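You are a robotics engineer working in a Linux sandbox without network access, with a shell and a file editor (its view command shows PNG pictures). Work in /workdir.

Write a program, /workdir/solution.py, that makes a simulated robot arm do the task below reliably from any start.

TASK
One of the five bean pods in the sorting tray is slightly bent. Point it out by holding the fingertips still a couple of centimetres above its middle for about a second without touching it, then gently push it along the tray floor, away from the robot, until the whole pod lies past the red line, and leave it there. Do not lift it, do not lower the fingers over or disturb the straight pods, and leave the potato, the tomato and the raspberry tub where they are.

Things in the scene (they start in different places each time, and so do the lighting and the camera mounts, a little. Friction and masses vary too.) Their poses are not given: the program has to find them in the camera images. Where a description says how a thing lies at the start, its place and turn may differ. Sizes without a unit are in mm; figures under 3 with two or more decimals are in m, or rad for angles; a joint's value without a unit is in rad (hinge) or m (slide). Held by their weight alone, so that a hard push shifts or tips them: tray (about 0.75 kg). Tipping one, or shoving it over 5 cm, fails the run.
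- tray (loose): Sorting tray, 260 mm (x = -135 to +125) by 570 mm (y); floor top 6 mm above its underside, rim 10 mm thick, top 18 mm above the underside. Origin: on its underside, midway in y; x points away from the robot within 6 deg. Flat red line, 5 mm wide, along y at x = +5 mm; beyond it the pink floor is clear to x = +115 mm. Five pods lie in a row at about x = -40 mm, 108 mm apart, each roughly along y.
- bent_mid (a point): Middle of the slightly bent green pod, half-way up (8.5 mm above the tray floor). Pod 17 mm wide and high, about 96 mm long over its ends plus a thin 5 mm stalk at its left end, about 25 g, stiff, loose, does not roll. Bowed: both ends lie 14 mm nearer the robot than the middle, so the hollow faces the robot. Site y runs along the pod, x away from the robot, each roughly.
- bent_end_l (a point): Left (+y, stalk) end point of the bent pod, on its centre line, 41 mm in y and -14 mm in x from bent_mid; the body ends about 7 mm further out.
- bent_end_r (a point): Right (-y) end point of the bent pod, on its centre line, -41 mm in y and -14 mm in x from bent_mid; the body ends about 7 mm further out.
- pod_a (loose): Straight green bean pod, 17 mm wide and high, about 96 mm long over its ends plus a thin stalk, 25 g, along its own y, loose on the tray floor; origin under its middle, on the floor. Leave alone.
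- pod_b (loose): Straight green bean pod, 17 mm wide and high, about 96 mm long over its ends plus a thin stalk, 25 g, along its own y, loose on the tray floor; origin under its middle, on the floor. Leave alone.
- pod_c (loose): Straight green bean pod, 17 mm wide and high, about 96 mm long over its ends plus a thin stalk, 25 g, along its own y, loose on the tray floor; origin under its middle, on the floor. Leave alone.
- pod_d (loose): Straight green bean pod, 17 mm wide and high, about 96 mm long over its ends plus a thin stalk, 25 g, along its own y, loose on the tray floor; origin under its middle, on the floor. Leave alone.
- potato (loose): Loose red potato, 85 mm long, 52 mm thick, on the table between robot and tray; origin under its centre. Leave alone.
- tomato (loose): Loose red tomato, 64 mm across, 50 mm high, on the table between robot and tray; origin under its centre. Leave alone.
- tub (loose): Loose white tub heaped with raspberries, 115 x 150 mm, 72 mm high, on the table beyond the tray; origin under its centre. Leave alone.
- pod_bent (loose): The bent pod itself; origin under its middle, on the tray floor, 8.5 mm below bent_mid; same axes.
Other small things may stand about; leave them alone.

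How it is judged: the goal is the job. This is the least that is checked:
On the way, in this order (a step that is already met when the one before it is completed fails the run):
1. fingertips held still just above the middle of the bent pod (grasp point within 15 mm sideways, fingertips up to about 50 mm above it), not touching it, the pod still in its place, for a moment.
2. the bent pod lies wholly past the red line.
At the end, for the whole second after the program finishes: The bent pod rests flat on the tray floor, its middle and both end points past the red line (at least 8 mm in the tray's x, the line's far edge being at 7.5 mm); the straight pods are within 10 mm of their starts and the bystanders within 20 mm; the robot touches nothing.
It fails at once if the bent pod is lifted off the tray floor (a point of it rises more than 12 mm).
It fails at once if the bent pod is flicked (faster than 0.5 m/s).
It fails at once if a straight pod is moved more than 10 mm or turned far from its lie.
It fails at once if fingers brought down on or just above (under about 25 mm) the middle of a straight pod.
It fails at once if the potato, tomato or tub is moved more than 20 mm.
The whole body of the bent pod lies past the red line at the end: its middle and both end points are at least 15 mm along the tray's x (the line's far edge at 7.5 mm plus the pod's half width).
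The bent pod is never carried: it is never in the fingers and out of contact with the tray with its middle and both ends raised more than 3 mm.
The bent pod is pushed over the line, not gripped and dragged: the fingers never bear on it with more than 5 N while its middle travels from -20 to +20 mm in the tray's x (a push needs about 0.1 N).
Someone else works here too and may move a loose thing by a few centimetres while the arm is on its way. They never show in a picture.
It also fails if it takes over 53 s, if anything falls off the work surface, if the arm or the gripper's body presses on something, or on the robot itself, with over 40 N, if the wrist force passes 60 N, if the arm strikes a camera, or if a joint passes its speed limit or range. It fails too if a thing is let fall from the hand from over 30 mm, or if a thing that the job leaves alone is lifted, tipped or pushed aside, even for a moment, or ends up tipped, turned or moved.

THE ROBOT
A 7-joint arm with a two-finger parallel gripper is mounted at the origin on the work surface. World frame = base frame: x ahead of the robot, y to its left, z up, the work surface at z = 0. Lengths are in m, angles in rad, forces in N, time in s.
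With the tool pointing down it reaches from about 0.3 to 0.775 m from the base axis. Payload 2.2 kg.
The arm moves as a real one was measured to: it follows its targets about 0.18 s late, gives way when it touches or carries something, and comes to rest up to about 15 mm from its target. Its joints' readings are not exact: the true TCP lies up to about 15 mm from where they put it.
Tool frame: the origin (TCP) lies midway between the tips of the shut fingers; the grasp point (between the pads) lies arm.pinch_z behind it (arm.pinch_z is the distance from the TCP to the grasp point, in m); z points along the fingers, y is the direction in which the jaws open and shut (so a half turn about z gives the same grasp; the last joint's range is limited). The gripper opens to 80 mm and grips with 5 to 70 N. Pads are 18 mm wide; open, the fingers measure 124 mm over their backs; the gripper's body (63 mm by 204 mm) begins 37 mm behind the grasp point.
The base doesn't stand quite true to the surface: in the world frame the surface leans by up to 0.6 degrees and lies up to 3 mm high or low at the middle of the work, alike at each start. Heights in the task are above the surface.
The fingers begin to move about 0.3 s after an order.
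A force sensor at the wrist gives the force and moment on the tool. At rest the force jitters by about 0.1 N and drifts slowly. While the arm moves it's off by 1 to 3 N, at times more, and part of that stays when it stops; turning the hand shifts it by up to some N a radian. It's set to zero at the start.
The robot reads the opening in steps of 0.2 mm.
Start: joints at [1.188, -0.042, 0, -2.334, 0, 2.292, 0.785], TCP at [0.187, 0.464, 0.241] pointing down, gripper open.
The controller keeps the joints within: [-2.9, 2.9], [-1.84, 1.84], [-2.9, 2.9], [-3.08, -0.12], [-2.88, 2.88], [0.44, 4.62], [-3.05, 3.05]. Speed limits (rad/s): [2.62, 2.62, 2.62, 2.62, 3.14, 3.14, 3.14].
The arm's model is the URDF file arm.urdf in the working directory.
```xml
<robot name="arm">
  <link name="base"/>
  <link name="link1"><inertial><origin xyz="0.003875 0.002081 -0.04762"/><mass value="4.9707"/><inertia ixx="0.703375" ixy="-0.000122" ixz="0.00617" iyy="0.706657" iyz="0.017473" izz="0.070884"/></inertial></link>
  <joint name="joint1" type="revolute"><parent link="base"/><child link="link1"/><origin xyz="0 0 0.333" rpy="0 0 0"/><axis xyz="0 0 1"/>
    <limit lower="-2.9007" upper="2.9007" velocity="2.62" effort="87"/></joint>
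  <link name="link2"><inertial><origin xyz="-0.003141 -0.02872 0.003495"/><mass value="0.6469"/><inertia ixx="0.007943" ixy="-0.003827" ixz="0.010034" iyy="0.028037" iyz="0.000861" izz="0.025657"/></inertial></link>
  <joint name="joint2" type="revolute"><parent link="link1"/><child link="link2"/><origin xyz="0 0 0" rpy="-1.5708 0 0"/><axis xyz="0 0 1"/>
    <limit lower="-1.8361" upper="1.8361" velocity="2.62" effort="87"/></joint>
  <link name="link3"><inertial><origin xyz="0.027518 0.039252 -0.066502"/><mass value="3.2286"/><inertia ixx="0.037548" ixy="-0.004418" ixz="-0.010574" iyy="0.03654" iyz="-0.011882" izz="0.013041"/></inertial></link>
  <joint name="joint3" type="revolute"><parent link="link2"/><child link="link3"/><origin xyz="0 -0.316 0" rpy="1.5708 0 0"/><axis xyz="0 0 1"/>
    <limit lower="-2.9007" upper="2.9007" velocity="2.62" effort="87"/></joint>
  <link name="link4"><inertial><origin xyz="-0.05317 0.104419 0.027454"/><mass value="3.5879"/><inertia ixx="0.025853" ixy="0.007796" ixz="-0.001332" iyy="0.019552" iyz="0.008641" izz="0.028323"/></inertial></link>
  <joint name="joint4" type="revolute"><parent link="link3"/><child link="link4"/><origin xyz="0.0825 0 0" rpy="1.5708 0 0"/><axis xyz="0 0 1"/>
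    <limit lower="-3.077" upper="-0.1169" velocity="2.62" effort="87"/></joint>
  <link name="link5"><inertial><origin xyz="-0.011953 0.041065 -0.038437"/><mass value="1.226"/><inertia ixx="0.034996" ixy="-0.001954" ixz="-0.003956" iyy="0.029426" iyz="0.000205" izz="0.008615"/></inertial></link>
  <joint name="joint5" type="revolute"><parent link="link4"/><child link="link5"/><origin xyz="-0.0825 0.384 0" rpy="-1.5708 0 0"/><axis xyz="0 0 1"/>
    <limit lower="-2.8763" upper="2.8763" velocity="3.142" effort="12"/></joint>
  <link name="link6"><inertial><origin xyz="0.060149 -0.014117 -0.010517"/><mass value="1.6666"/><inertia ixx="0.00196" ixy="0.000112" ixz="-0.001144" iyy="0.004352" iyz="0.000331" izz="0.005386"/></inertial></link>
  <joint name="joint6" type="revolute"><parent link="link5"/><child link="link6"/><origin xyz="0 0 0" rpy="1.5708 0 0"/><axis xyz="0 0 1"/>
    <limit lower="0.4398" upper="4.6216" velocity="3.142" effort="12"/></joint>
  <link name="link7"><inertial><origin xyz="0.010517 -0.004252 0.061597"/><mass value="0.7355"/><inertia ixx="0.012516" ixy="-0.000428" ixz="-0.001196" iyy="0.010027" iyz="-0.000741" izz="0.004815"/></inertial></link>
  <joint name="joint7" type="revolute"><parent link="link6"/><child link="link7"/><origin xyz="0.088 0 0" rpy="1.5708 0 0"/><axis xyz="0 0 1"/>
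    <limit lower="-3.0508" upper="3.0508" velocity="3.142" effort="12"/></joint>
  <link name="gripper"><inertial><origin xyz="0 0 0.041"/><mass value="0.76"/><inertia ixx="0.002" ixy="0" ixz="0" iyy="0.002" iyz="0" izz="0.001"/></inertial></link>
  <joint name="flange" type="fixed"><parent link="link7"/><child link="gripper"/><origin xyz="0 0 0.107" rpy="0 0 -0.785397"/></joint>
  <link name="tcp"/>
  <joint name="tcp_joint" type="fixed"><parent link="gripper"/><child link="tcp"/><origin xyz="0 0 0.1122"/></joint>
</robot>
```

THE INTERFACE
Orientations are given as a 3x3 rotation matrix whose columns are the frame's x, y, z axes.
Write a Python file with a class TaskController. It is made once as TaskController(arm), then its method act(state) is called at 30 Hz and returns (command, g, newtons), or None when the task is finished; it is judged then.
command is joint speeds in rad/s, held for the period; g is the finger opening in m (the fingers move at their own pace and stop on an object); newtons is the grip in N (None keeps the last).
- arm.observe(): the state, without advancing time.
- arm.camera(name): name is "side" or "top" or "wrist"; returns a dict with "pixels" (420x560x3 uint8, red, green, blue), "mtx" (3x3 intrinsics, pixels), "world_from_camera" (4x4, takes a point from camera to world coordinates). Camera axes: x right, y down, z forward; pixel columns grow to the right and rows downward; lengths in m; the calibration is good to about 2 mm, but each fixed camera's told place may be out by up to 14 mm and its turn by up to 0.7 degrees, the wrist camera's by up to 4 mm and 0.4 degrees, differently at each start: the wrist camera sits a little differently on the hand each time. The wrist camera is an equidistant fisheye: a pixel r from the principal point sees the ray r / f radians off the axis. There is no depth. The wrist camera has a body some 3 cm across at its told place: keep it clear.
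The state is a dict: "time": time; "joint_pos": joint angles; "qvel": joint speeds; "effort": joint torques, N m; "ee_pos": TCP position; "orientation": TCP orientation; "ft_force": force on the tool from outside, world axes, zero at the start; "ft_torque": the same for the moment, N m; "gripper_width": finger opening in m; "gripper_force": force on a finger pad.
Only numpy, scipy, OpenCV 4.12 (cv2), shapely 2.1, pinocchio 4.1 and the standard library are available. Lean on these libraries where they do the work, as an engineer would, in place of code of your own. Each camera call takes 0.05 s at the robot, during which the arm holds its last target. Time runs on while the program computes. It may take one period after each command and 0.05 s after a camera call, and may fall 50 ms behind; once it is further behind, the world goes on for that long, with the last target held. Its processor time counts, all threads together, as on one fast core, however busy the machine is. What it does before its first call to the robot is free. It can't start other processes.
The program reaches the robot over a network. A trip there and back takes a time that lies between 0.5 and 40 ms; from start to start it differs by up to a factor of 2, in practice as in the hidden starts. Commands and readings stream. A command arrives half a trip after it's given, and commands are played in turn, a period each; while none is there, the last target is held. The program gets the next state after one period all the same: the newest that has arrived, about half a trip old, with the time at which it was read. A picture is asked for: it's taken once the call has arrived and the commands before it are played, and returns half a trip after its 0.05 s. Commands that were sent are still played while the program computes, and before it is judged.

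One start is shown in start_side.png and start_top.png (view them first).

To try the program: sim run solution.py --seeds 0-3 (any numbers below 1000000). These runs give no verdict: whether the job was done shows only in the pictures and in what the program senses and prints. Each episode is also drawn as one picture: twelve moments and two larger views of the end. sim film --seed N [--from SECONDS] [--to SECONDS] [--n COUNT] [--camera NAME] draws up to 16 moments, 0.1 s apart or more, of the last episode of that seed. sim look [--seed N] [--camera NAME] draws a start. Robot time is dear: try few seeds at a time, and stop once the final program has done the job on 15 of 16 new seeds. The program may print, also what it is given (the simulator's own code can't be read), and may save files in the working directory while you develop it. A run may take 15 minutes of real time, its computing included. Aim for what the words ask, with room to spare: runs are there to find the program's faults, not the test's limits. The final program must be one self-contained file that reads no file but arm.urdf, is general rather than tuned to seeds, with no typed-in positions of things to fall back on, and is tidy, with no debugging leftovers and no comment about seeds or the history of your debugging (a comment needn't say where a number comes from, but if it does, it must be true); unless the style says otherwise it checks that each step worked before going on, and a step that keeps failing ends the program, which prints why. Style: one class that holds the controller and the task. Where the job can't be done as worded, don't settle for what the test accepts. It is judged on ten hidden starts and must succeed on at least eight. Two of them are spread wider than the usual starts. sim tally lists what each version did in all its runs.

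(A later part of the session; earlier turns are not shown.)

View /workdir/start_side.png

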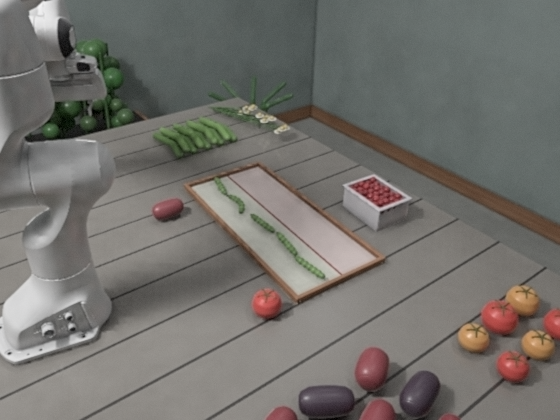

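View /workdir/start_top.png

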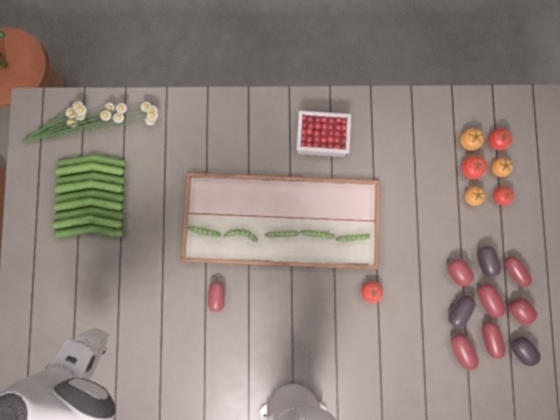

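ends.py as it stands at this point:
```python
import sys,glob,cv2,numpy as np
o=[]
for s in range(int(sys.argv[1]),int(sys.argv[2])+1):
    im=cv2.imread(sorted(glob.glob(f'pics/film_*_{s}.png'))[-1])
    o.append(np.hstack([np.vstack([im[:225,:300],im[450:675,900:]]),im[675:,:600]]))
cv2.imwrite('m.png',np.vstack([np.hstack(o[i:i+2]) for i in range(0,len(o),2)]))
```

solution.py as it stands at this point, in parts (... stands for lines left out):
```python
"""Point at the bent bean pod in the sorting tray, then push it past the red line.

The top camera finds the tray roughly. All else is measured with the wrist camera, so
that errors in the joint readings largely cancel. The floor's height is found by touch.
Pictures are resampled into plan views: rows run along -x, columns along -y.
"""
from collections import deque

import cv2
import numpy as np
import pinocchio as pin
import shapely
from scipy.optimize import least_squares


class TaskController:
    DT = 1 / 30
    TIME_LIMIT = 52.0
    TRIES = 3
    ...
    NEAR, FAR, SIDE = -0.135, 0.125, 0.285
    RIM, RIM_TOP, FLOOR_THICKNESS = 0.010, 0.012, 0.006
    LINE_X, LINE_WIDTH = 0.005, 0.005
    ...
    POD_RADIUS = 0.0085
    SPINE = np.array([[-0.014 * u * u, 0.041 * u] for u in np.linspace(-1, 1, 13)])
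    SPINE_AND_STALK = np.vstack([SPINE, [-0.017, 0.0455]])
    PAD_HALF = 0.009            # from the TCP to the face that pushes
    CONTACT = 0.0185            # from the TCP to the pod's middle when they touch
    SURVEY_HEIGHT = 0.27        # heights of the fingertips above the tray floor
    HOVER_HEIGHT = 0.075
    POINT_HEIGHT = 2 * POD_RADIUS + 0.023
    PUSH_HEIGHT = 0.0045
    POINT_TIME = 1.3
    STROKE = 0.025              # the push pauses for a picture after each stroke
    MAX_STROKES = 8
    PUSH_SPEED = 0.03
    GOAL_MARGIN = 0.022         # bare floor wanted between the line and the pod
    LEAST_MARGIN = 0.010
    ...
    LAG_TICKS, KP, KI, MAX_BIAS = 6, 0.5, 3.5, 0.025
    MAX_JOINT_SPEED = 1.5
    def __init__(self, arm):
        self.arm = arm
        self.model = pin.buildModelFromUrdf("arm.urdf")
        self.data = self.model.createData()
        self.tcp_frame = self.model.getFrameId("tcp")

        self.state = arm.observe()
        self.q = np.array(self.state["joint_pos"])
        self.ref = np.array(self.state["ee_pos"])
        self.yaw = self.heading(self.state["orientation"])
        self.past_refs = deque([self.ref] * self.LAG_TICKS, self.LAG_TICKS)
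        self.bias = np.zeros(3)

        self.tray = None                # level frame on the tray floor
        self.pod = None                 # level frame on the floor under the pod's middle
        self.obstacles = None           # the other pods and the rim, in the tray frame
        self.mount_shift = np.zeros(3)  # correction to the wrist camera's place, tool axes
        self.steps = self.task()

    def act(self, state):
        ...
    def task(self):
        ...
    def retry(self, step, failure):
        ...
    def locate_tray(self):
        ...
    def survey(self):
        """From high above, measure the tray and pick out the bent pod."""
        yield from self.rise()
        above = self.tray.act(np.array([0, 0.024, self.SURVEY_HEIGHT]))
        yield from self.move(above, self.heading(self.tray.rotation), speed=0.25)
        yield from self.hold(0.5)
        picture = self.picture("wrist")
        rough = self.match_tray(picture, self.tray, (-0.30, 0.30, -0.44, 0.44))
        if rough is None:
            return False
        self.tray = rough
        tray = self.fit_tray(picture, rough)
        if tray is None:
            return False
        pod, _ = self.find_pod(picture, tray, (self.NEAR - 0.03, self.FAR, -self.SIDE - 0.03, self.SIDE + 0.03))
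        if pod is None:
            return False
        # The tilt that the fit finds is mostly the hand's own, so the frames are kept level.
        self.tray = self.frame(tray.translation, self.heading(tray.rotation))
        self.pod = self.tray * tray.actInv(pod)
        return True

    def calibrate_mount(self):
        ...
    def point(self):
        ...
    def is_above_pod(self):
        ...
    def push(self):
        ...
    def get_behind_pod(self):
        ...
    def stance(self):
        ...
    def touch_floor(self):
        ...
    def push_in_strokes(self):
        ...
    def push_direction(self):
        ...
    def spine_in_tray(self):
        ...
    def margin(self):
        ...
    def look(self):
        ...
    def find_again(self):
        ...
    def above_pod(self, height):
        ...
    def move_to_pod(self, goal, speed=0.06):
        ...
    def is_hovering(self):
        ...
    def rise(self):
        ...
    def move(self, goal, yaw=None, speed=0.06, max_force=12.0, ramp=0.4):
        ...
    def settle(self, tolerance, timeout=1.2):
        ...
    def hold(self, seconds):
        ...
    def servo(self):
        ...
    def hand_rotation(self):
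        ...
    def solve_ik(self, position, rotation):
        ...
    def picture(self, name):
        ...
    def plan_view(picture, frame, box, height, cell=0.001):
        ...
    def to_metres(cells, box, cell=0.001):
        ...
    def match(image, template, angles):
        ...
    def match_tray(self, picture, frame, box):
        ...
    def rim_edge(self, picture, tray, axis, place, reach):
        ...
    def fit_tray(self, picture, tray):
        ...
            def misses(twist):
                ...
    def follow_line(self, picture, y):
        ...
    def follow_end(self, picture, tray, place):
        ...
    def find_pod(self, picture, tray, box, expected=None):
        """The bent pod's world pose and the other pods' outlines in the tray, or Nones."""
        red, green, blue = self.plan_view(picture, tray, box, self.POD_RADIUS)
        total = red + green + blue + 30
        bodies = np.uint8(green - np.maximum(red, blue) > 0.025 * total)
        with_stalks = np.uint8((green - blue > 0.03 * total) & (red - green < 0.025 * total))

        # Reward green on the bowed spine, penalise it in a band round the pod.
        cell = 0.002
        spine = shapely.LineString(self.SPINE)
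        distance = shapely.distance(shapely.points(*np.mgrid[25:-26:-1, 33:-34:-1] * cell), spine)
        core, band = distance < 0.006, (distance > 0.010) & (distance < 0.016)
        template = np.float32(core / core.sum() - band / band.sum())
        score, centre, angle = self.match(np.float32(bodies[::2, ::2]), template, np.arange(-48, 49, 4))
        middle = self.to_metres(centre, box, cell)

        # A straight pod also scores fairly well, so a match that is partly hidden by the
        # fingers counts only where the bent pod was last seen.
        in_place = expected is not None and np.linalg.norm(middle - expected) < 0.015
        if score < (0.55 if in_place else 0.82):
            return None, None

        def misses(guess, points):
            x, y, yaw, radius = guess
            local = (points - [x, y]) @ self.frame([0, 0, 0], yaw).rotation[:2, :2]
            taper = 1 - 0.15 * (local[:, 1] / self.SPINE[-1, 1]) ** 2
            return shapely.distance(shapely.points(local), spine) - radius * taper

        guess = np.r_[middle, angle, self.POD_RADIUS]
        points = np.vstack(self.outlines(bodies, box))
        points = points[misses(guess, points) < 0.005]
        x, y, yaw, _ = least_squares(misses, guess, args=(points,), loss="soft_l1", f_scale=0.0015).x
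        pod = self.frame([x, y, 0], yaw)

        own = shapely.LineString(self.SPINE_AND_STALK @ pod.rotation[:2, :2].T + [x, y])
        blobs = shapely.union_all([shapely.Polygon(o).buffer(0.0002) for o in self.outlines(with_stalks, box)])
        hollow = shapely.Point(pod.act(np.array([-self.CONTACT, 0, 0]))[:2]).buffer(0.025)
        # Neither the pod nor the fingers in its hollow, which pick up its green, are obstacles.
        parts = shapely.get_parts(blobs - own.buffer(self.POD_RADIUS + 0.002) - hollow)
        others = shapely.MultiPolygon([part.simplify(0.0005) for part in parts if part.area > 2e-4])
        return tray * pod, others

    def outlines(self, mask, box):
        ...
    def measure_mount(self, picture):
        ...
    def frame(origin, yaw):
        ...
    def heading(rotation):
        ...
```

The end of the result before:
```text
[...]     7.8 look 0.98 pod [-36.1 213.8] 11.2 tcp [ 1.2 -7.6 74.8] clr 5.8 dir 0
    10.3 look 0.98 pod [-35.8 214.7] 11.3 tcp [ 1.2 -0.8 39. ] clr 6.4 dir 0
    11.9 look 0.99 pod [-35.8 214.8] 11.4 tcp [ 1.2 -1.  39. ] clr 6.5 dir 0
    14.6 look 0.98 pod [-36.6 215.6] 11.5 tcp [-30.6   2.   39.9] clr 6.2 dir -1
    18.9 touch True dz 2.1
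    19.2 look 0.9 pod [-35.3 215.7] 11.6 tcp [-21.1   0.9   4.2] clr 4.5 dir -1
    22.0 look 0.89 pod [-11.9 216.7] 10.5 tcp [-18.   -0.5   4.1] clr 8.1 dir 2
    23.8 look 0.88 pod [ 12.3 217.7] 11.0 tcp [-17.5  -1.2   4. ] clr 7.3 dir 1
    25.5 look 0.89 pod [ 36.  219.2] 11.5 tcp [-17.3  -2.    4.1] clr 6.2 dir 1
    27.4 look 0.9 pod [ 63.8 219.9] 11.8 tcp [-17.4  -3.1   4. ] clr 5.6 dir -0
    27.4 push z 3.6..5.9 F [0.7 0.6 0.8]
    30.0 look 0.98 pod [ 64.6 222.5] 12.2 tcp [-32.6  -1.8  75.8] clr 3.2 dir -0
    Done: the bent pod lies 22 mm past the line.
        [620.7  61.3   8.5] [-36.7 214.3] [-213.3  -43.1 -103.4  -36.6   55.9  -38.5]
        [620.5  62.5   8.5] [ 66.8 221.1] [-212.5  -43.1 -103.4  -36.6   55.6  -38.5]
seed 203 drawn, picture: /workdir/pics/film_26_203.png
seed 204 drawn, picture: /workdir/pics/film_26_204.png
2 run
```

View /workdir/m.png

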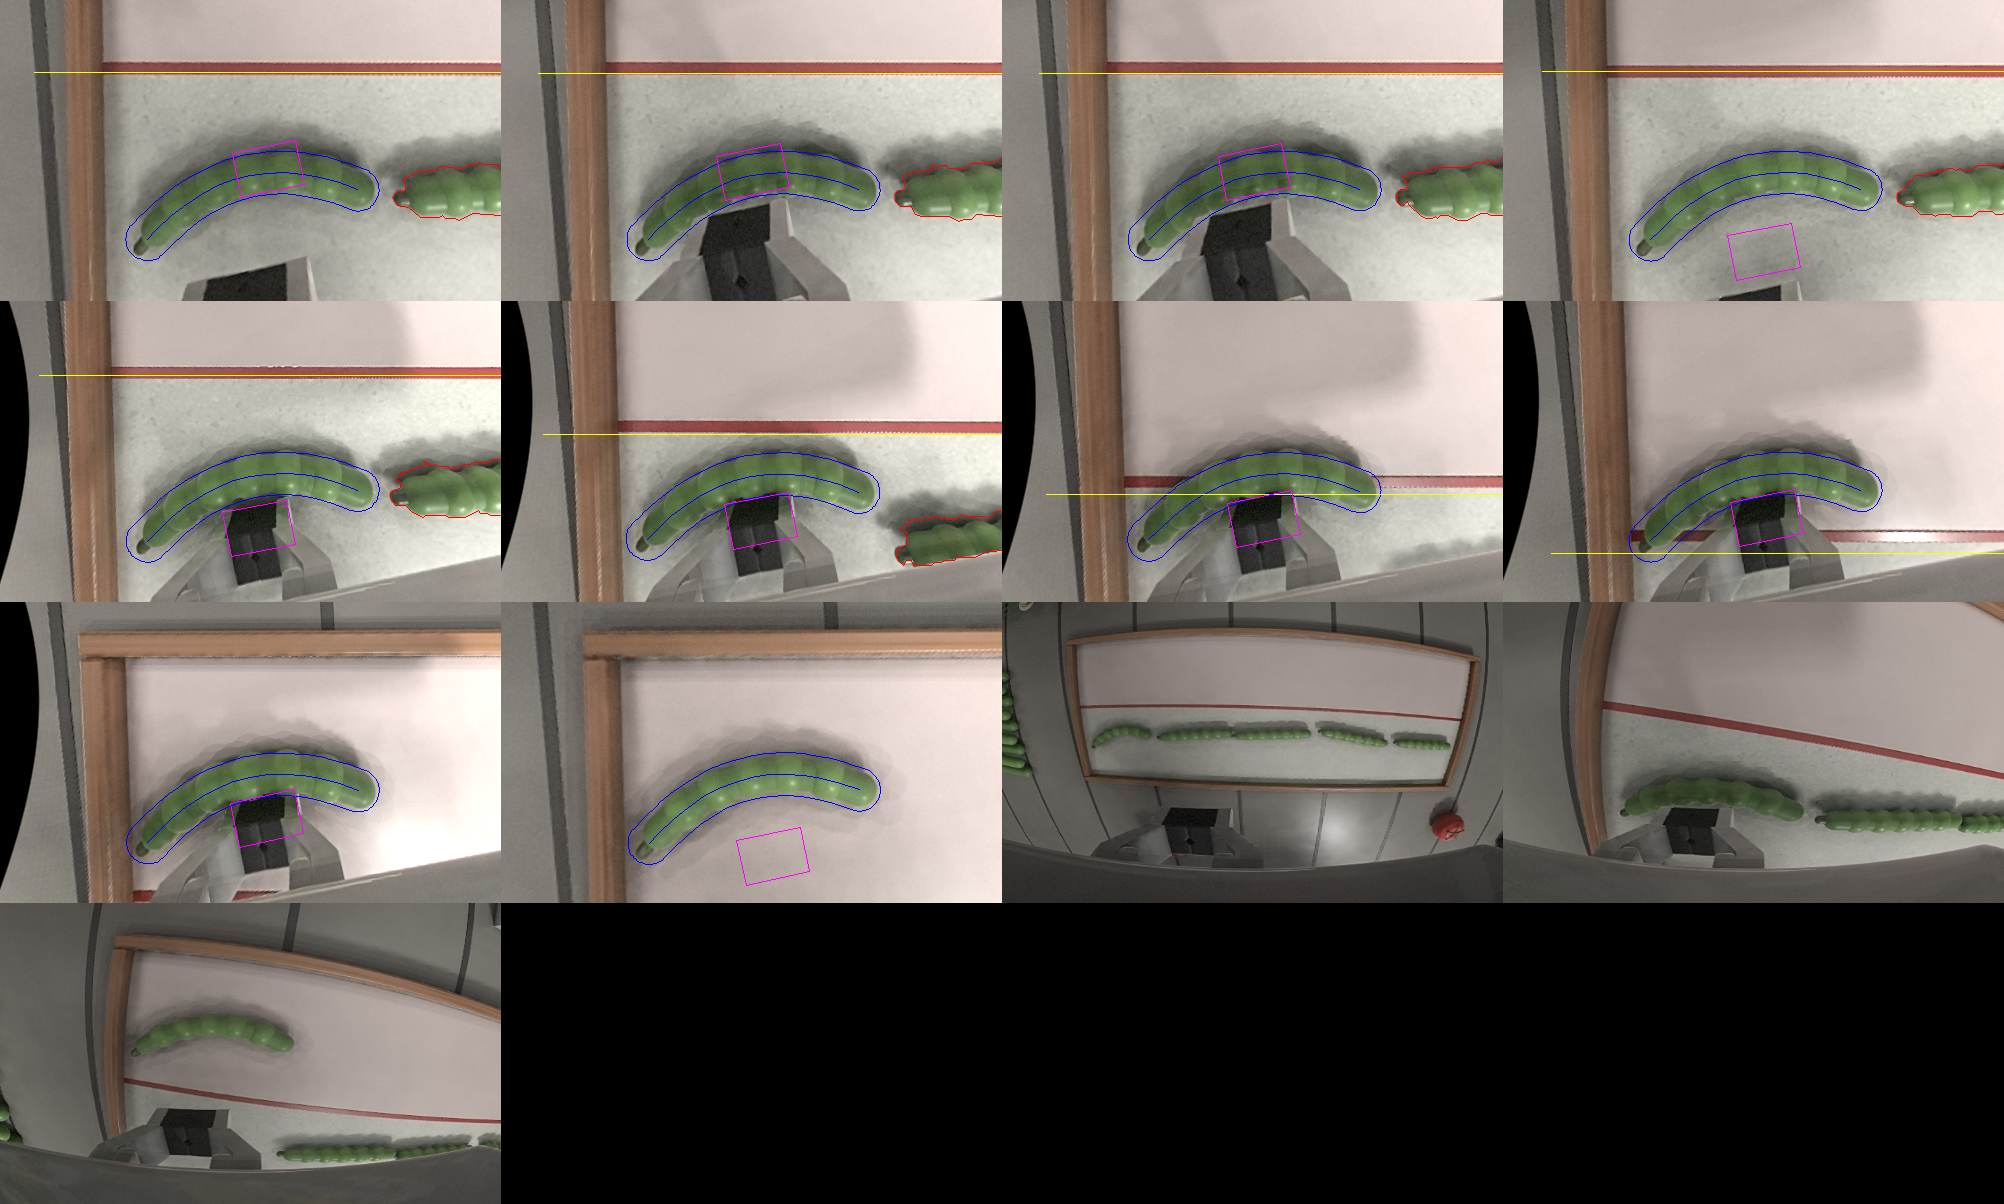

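```bash
cd /workdir; cat > off5.py <<'E'
import glob,pickle,numpy as np,solution
class A:
    def observe(s): return log[0][0]
for f in sorted(glob.glob('data/run_*.pkl')):
    log,pics,looks=pickle.load(open(f,'rb')); c=solution.TaskController(A()); i,tray,pod,_,_=looks[0]; p=pics[i][0]
    y=tray.actInv(pod.translation)[1]
    def st(fr,box,h):
        r,g,b=c.plan_view(p,fr,box,h);t=r+g+b+30
        return np.round([np.median((g-np.maximum(r,b))/t),np.median((g-b)/t),np.median((r-g)/t)],3)
    print('floor',st(tray,(-.018,-.003,y-.04,y+.04),0),'pod',st(pod,(-.005,.003,-.015,.015),.0085),'line',st(tray,(.004,.006,y-.04,y+.04),0),'pink',st(tray,(.015,.03,y-.04,y+.04),0))
E
python3 off5.py; awk 'length>120' solution.py
```

```text
floor [-0.007  0.005  0.007] pod [ 0.073  0.147 -0.073] line [-0.213  0.004  0.213] pink [-0.029  0.009  0.029]
floor [-0.006  0.002  0.006] pod [ 0.07   0.136 -0.07 ] line [-0.146  0.004  0.146] pink [-0.029  0.007  0.029]
floor [-0.004  0.002  0.004] pod [ 0.08   0.153 -0.08 ] line [-0.257  0.004  0.257] pink [-0.027  0.007  0.027]
floor [-0.005  0.012  0.005] pod [ 0.077  0.153 -0.077] line [-0.203  0.007  0.203] pink [-0.027  0.011  0.027]
floor [-0.014  0.     0.014] pod [ 0.067  0.132 -0.067] line [-0.251  0.004  0.251] pink [-0.028  0.007  0.028]
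floor [-0.007  0.012  0.007] pod [ 0.077  0.15  -0.077] line [-0.222  0.004  0.222] pink [-0.028  0.009  0.028]
floor [0.    0.012 0.   ] pod [ 0.082  0.153 -0.082] line [-0.244  0.005  0.244] pink [-0.024  0.01   0.024]
floor [-0.007  0.005  0.007] pod [ 0.075  0.147 -0.075] line [-0.213  0.004  0.213] pink [-0.029  0.009  0.029]
floor [-0.007  0.002  0.007] pod [ 0.076  0.157 -0.076] line [-0.279  0.004  0.279] pink [-0.028  0.009  0.028]
floor [-0.007  0.002  0.007] pod [ 0.076  0.158 -0.076] line [-0.28   0.004  0.28 ] pink [-0.028  0.009  0.028]
floor [-0.013  0.009  0.013] pod [ 0.073  0.144 -0.073] line [-0.228  0.004  0.228] pink [-0.029  0.007  0.029]
floor [-0.013  0.009  0.013] pod [ 0.073  0.146 -0.073] line [-0.227  0.004  0.227] pink [-0.028  0.007  0.028]
floor [-0.002  0.017  0.002] pod [ 0.072  0.133 -0.072] line [-0.209  0.009  0.209] pink [-0.024  0.01   0.024]
```

```bash
cd /workdir; sim run solution.py --seeds 300-307 | grep -v drawn; python3 ends.py 300 307
```

View /workdir/m.png

```text
seed 300: ran (31.26 s)
  peaks (forces smoothed over 0.04 s; joint_speed as a share of its limit): {'wrist_N': 4.19, 'joint_speed': 0.24}
  printed:
    Done: the bent pod lies 22 mm past the line.
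seed 301: ran (8.37 s)
  peaks (forces smoothed over 0.04 s; joint_speed as a share of its limit): {'wrist_N': 1.3, 'joint_speed': 0.24}
  printed:
    Step 'survey' did not work.
    Step 'survey' did not work.
    Step 'survey' did not work.
    Gave up: could not find the bent pod.
seed 302: ran (32.22 s)
  peaks (forces smoothed over 0.04 s; joint_speed as a share of its limit): {'wrist_N': 3.65, 'joint_speed': 0.24}
  printed:
    Done: the bent pod lies 22 mm past the line.
seed 303: ran (30.66 s)
  peaks (forces smoothed over 0.04 s; joint_speed as a share of its limit): {'wrist_N': 3.99, 'joint_speed': 0.24}
  printed:
    Done: the bent pod lies 22 mm past the line.
seed 304: ran (30.99 s)
  peaks (forces smoothed over 0.04 s; joint_speed as a share of its limit): {'wrist_N': 4.74, 'joint_speed': 0.23}
  printed:
    Done: the bent pod lies 23 mm past the line.
seed 305: ran (31.42 s)
  peaks (forces smoothed over 0.04 s; joint_speed as a share of its limit): {'wrist_N': 4.97, 'joint_speed': 0.22}
  printed:
    Done: the bent pod lies 22 mm past the line.
seed 306: ran (32.66 s)
  peaks (forces smoothed over 0.04 s; joint_speed as a share of its limit): {'wrist_N': 5.41, 'joint_speed': 0.23}
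  printed:
    Done: the bent pod lies 22 mm past the line.
seed 307: ran (30.86 s)
  peaks (forces smoothed over 0.04 s; joint_speed as a share of its limit): {'wrist_N': 4.57, 'joint_speed': 0.21}
  printed:
    Done: the bent pod lies 22 mm past the line.
8 run
```

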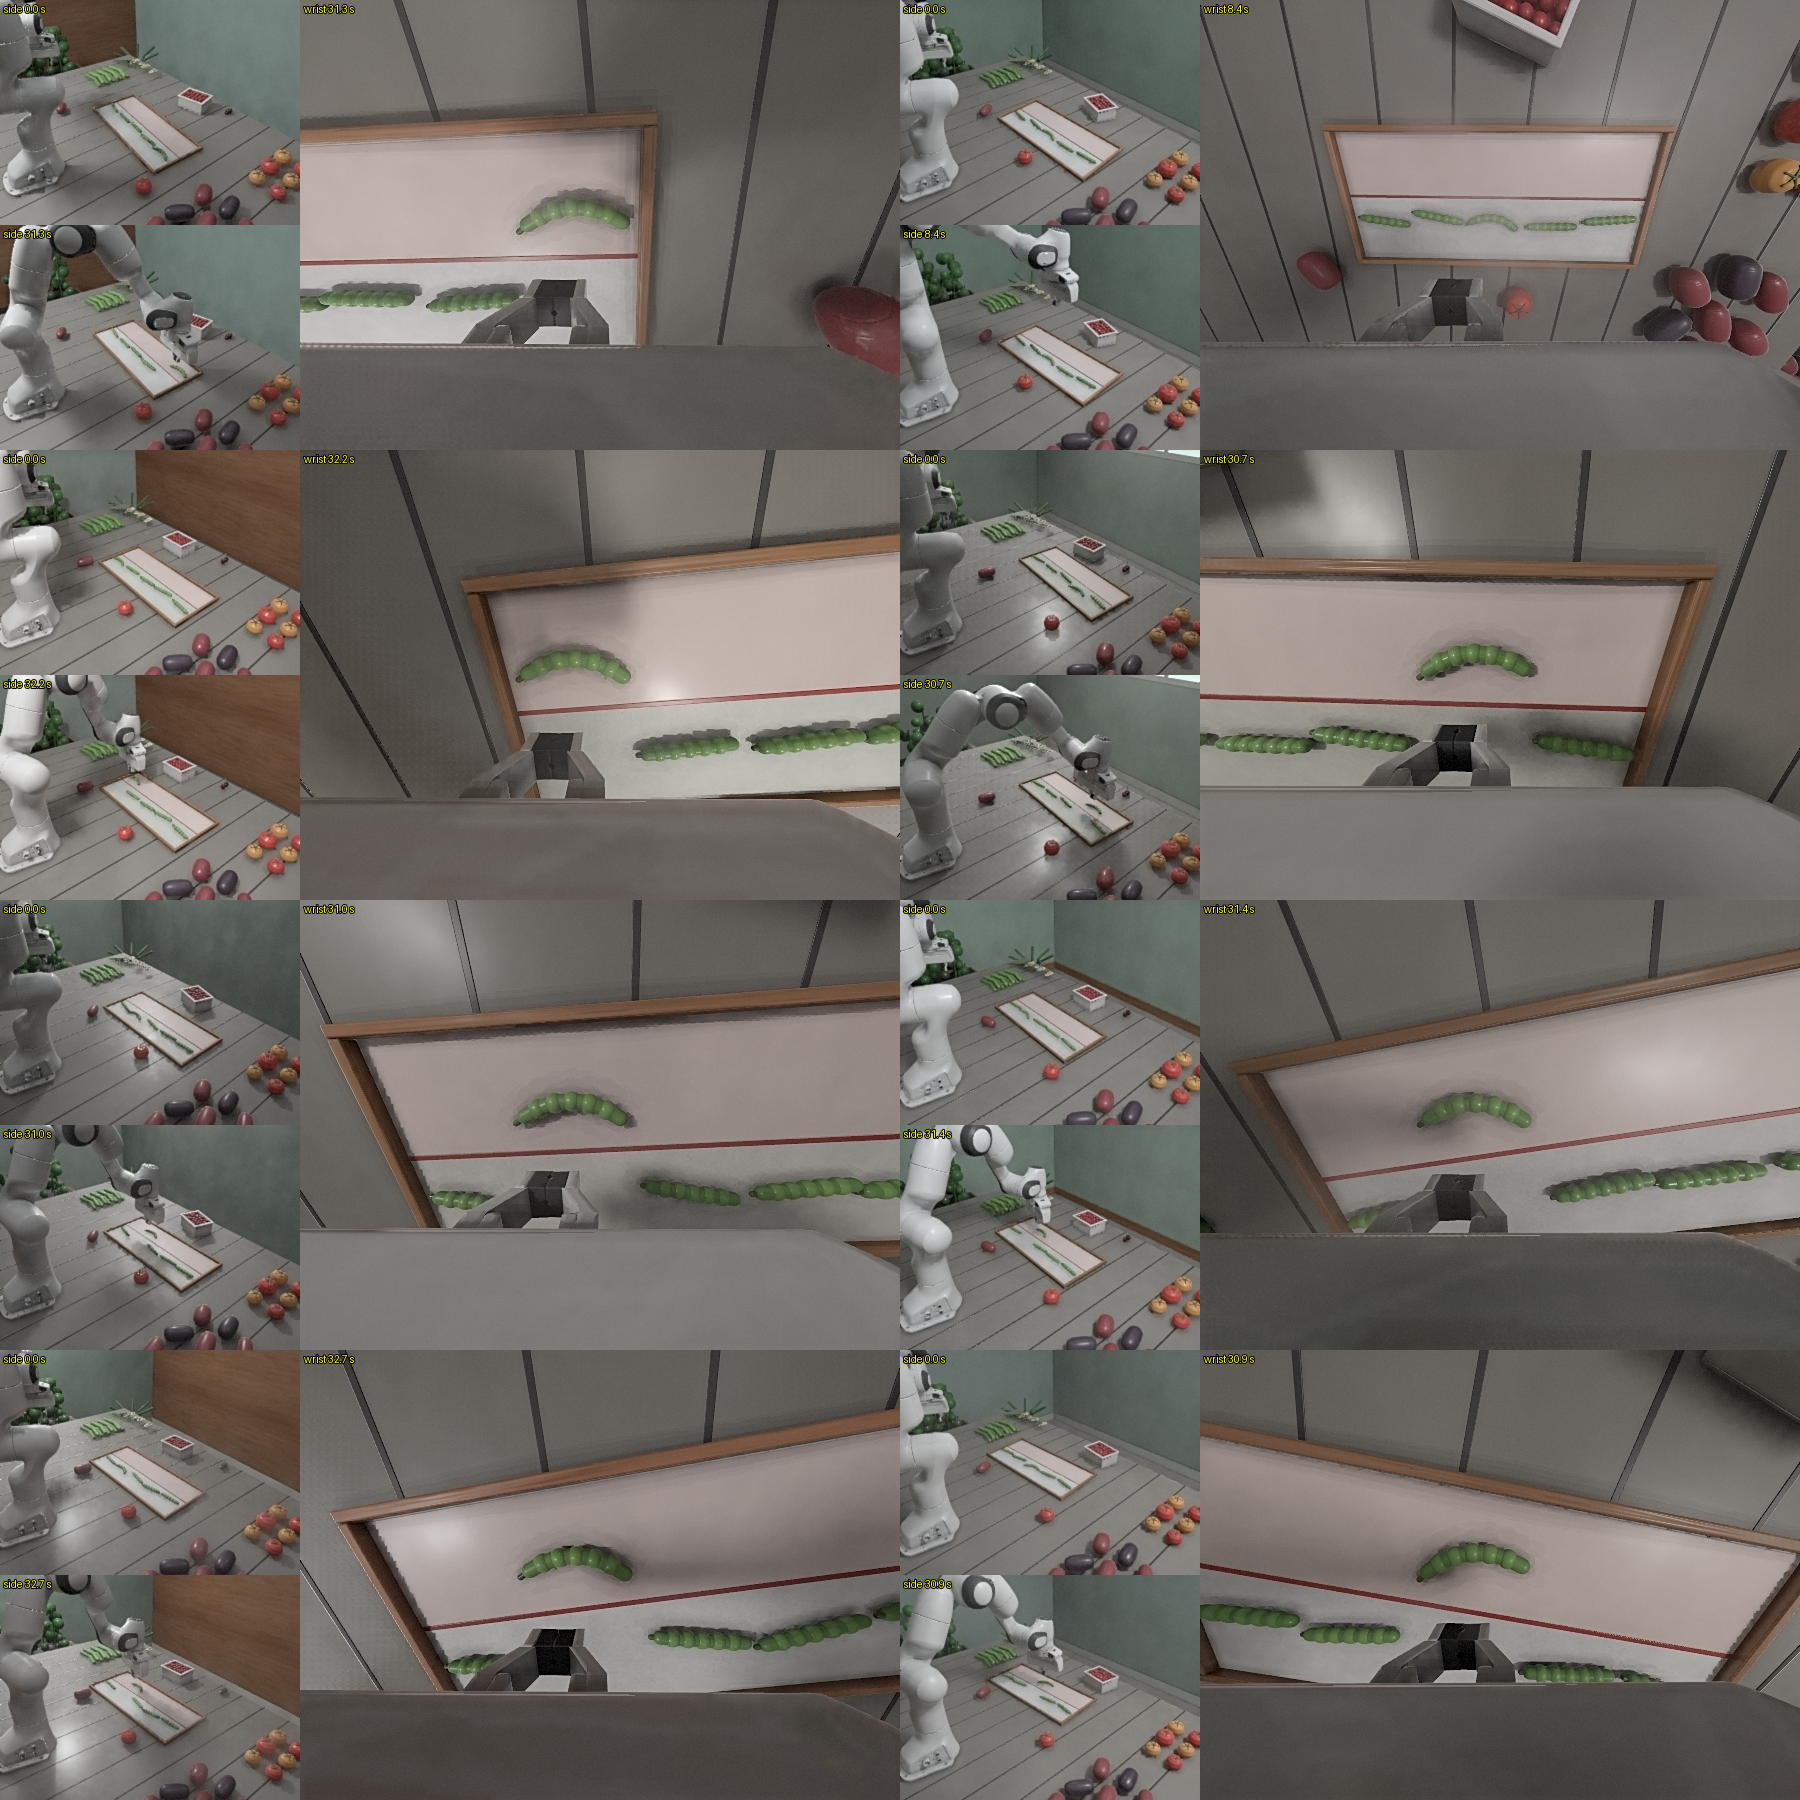

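```bash
cd /workdir; cat solution.py tail.py > dev.py; sim run dev.py --seeds 301; cat > off6.py <<'E'
import glob,pickle,numpy as np,solution,cv2
class A:
    def observe(s): return log[0][0]
log,pics,looks=pickle.load(open(sorted(glob.glob('data/run_*.pkl'))[-1],'rb')); c=solution.TaskController(A())
t=c.match_tray(pics[0][0],c.frame([0,0,.006],0),(.2,1,-.55,.55)); p=pics[1][0]
t=c.match_tray(p,t,(-.3,.3,-.44,.44)); box=(-.18,.18,-.33,.33)
for ax,pl in (0, c.NEAR), (0, c.FAR), (1, -c.SIDE), (1, c.SIDE):
    e=c.rim_edge(p,t,ax,pl,.025); print(len(e),((e[:,ax]-pl)*1e3).round().astype(int).tolist())
t2=c.fit_tray(p,t) or t
r,g,b=c.plan_view(p,t2,box,.0085); T=r+g+b+30
G=lambda x:cv2.cvtColor(np.uint8(np.clip(x,0,255)),8)
cv2.imwrite('m.png',np.vstack([np.hstack([np.uint8(np.dstack([b,g,r])),G((r-g)*5)]),np.hstack([G((g-np.maximum(r,b)>.025*T)*255),G((g-np.maximum(r,b))/T*2500+50)])]))
E
python3 off6.py
```

View /workdir/m.png

```text
seed 301: ran (8.37 s)
  peaks (forces smoothed over 0.04 s; joint_speed as a share of its limit): {'wrist_N': 1.3, 'joint_speed': 0.24}
  printed:
    0.0 match_tray 0.76 [508. -98.   6.]
    4.0 match_tray 0.74 [ 520.4 -100.7    6. ]
    4.0 fit (array([519.4, -93.2,  10.5]), array([-1.6, -1.5,  5.3]))
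    Step 'survey' did not work.
    5.5 match_tray 0.73 [ 520.4 -100.7    6. ]
    5.5 fit (array([519.4, -93.5,  10.3]), array([-1.6, -1.5,  5.3]))
    Step 'survey' did not work.
    7.0 match_tray 0.74 [ 520.4 -100.7    6. ]
    7.0 fit (array([519.4, -93.8,  10.4]), array([-1.5, -1.5,  5.3]))
    Step 'survey' did not work.
    Gave up: could not find the bent pod.
seed 301 drawn, picture: /workdir/pics/film_35_301.png
1 run
133 [6, 6, 6, 6, 6, 6, 6, 5, 5, 5, 5, 5, 5, 5, 5, 5, 5, 4, 4, 4, 4, 4, 4, 4, 3, 3, 3, 3, 3, 3, 3, 3, 3, 2, 3, 3, 2, 3, 2, 2, 2, 2, 2, 2, 2, 1, 1, 1, 1, 1, 1, 1, 1, 0, 0, 0, 0, 0, 0, 0, 0, -1, -1, -1, -1, -1, -1, -1, -1, -2, -2, -2, -2, -2, -2, -2, -2, -2, -2, -3, -3, -3, -3, -3, -3, -3, -4, -3, -3, -4, -4, -4, -4, -4, -4, -4, -4, -4, -5, -5, -5, -5, -5, -5, -5, -6, -5, -6, -6, -6, -6, -6, -6, -7, -7, -7, -7, -7, -7, -7, -7, -7, -7, -8, -8, -8, -8, -8, -8, -8, -8, -9, -9]
133 [3, 3, 3, 3, 3, 3, 3, 3, 2, 2, 3, 2, 2, 2, 2, 2, 2, 2, 2, 2, 2, 2, 2, 2, 2, 2, 2, 2, 2, 2, 2, 2, 2, 2, 2, 2, 1, 1, 2, 2, 2, 2, 1, 2, 2, 2, 1, 1, 1, 1, 1, 1, 1, 1, 1, 1, 1, 1, 1, 1, 1, 1, 1, 1, 1, 1, 1, 1, 1, 1, 1, 1, 1, 1, 1, 0, 0, 0, 1, 1, 0, 0, 0, 0, 0, 0, 0, 0, 0, 0, 0, 0, 0, 0, 0, 0, 0, 0, 0, 0, 0, 0, 0, 0, 0, -1, 0, 0, 0, 0, -1, -1, 0, -1, 0, -1, -1, -1, -1, -1, -1, -1, -1, -1, -1, -1, -1, -1, -1, -1, -1, -1, -1]
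56 [-6, -6, -6, -6, -5, -5, -5, -5, -5, -5, -4, -4, -4, -4, -4, -4, -4, -4, -3, -3, -3, -3, -3, -3, -3, -3, -2, -2, -2, -2, -2, -1, -2, -1, -1, -1, -1, -2, -1, -1, -1, -1, 0, 0, 0, 0, 0, 0, 1, 0, 1, 1, 1, 1, 1, 1]
56 [6, 6, 5, 6, 6, 6, 6, 6, 6, 6, 6, 5, 6, 5, 5, 5, 5, 5, 5, 5, 5, 5, 5, 5, 5, 5, 5, 5, 5, 5, 5, 5, 5, 6, 4, 5, 4, 5, 5, 5, 5, 5, 5, 4, 4, 4, 5, 4, 4, 4, 5, 5, 5, 5, 4, 5]
```

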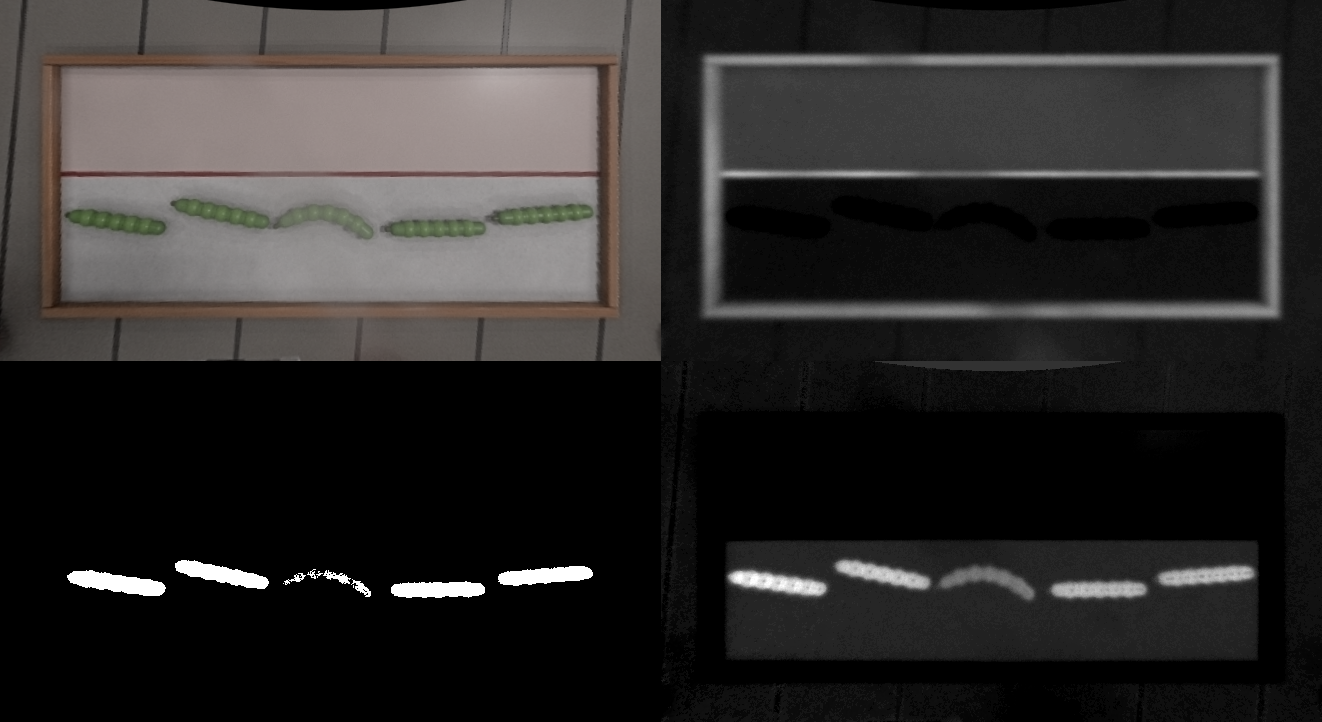

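```bash
cd /workdir; python3 - <<'E'
s=open('solution.py').read()
def rep(a,b):
    global s
    assert s.count(a)==1,a
    s=s.replace(a,b)
rep('''        bodies = np.uint8(green - np.maximum(red, blue) > 0.025 * total)
''','''        # Glare can wash a pod out, so the threshold follows the strongest green nearby.
        greenness = cv2.GaussianBlur((2 * green - red - blue) / total, (0, 0), 0.8)
        bodies = np.uint8(greenness > np.maximum(0.035, 0.45 * cv2.dilate(greenness, np.ones((15, 15)))))
''')
rep("from collections import deque\n","from collections import deque\nfrom itertools import cycle\n")
rep("        self.steps = self.task()","        self.viewpoints = cycle([0.024, 0.084, -0.036])     # tray y of the TCP in successive surveys\n        self.steps = self.task()")
rep("np.array([0, 0.024, self.SURVEY_HEIGHT])","np.array([0, next(self.viewpoints), self.SURVEY_HEIGHT])")
open('solution.py','w').write(s)
E
cat > off7.py <<'E'
import glob,pickle,numpy as np,cv2,solution,copy
class A:
    def observe(s): return log[0][0]
for f in sorted(glob.glob('data/run_*.pkl')):
    log,pics,looks=pickle.load(open(f,'rb')); c=solution.TaskController(A()); m=c.match; out=[]
    t=c.match_tray(pics[0][0],c.frame([0,0,.006],0),(.2,1,-.55,.55)); p=pics[1][0]
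    t=c.fit_tray(p,c.match_tray(p,t,(-.3,.3,-.44,.44)))
    def mm(im,t,an):
        r=m(im,t,an); im=im.copy(); x,y=map(int,r[1]); cv2.ellipse(im,(x,y+3),(22,10),-np.degrees(r[2]),0,360,0,-1)
        out.append((r[0],m(im,t,an)[0])); return r
    c.match=mm
    for h in (0,.5):
        def hz(p): p=dict(p); p['pixels']=np.uint8(p['pixels']*(1-h)+h*np.array([125,122,122])); return p
        out.clear(); pod,_=c.find_pod(hz(p),t,(-.165,.125,-.315,.315)); e=[[0,0,0]]
        for i,tr,pd,_,_ in looks:
            x,y,_=tr.actInv(pd.translation); q,_=c.find_pod(hz(pics[i][0]),tr,(x-.11,x+.11,y-.13,y+.13),(x,y))
            if q is None: e.append([99]*3); continue
            d=pd.actInv(q); e.append([*d.translation[:2]*1e3,np.degrees(c.heading(d.rotation))])
        o=np.array(out); print(h,'survey',o[0].round(2),'min',o[:,0].min().round(2),'2nd',o[:,1].max().round(2),'dev',np.abs(e).max(0).round(1),end=' | ')
    print()
E
python3 off7.py
```

```text
0 survey [0.96 0.7 ] min 0.96 2nd 0.7 dev [0.5 0.6 0.6] | 0.5 survey [0.96 0.68] min 0.96 2nd 0.68 dev [0.5 0.4 0.7] | 
0 survey [1.   0.67] min 0.96 2nd 0.67 dev [0.3 0.6 0.6] | 0.5 survey [0.96 0.65] min 0.96 2nd 0.65 dev [0.5 0.4 0.5] | 
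0 survey [0.99 0.67] min 0.97 2nd 0.67 dev [0.2 0.7 0.7] | 0.5 survey [0.99 0.67] min 0.97 2nd 0.67 dev [0.4 0.9 0.6] | 
0 survey [0.99 0.69] min 0.95 2nd 0.69 dev [0.1 0.6 0.4] | 0.5 survey [0.98 0.68] min 0.96 2nd 0.68 dev [0.4 0.6 0.7] | 
0 survey [0.98 0.65] min 0.94 2nd 0.65 dev [0.5 0.2 0.2] | 0.5 survey [0.97 0.65] min 0.94 2nd 0.65 dev [0.8 0.4 0.6] | 
0 survey [0.99 0.67] min 0.98 2nd 0.67 dev [0.1 0.3 0.3] | 0.5 survey [0.99 0.69] min 0.98 2nd 0.69 dev [0.4 0.3 0.6] | 
0 survey [0.99 0.7 ] min 0.95 2nd 0.7 dev [0.2 0.4 0.4] | 0.5 survey [1.   0.69] min 0.95 2nd 0.69 dev [0.3 0.6 0.8] | 
0 survey [0.96 0.7 ] min 0.95 2nd 0.7 dev [0.3 0.8 0.6] | 0.5 survey [0.95 0.68] min 0.95 2nd 0.68 dev [0.4 0.6 0.4] | 
0 survey [0.97 0.66] min 0.97 2nd 0.66 dev [0.1 0.3 0.3] | 0.5 survey [0.96 0.66] min 0.96 2nd 0.66 dev [0.1 0.5 0.4] | 
0 survey [0.97 0.66] min 0.96 2nd 0.66 dev [0.4 0.4 0.3] | 0.5 survey [0.96 0.66] min 0.96 2nd 0.66 dev [0.6 0.4 0.3] | 
0 survey [0.98 0.67] min 0.98 2nd 0.67 dev [0.1 0.3 0.2] | 0.5 survey [0.99 0.67] min 0.97 2nd 0.67 dev [0.2 0.4 0.4] | 
0 survey [0.98 0.67] min 0.98 2nd 0.67 dev [0.1 0.4 0.4] | 0.5 survey [0.99 0.67] min 0.97 2nd 0.67 dev [0.2 0.3 0.3] | 
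0 survey [0.99 0.67] min 0.87 2nd 0.67 dev [0.4 0.3 0.3] | 0.5 survey [0.99 0.66] min 0.96 2nd 0.66 dev [0.3 0.4 0.5] | 
0 survey [0.98 0.67] min 0.98 2nd 0.67 dev [0 0 0] | 0.5 survey [0.66 0.65] min 0.66 2nd 0.65 dev [0 0 0] |
```

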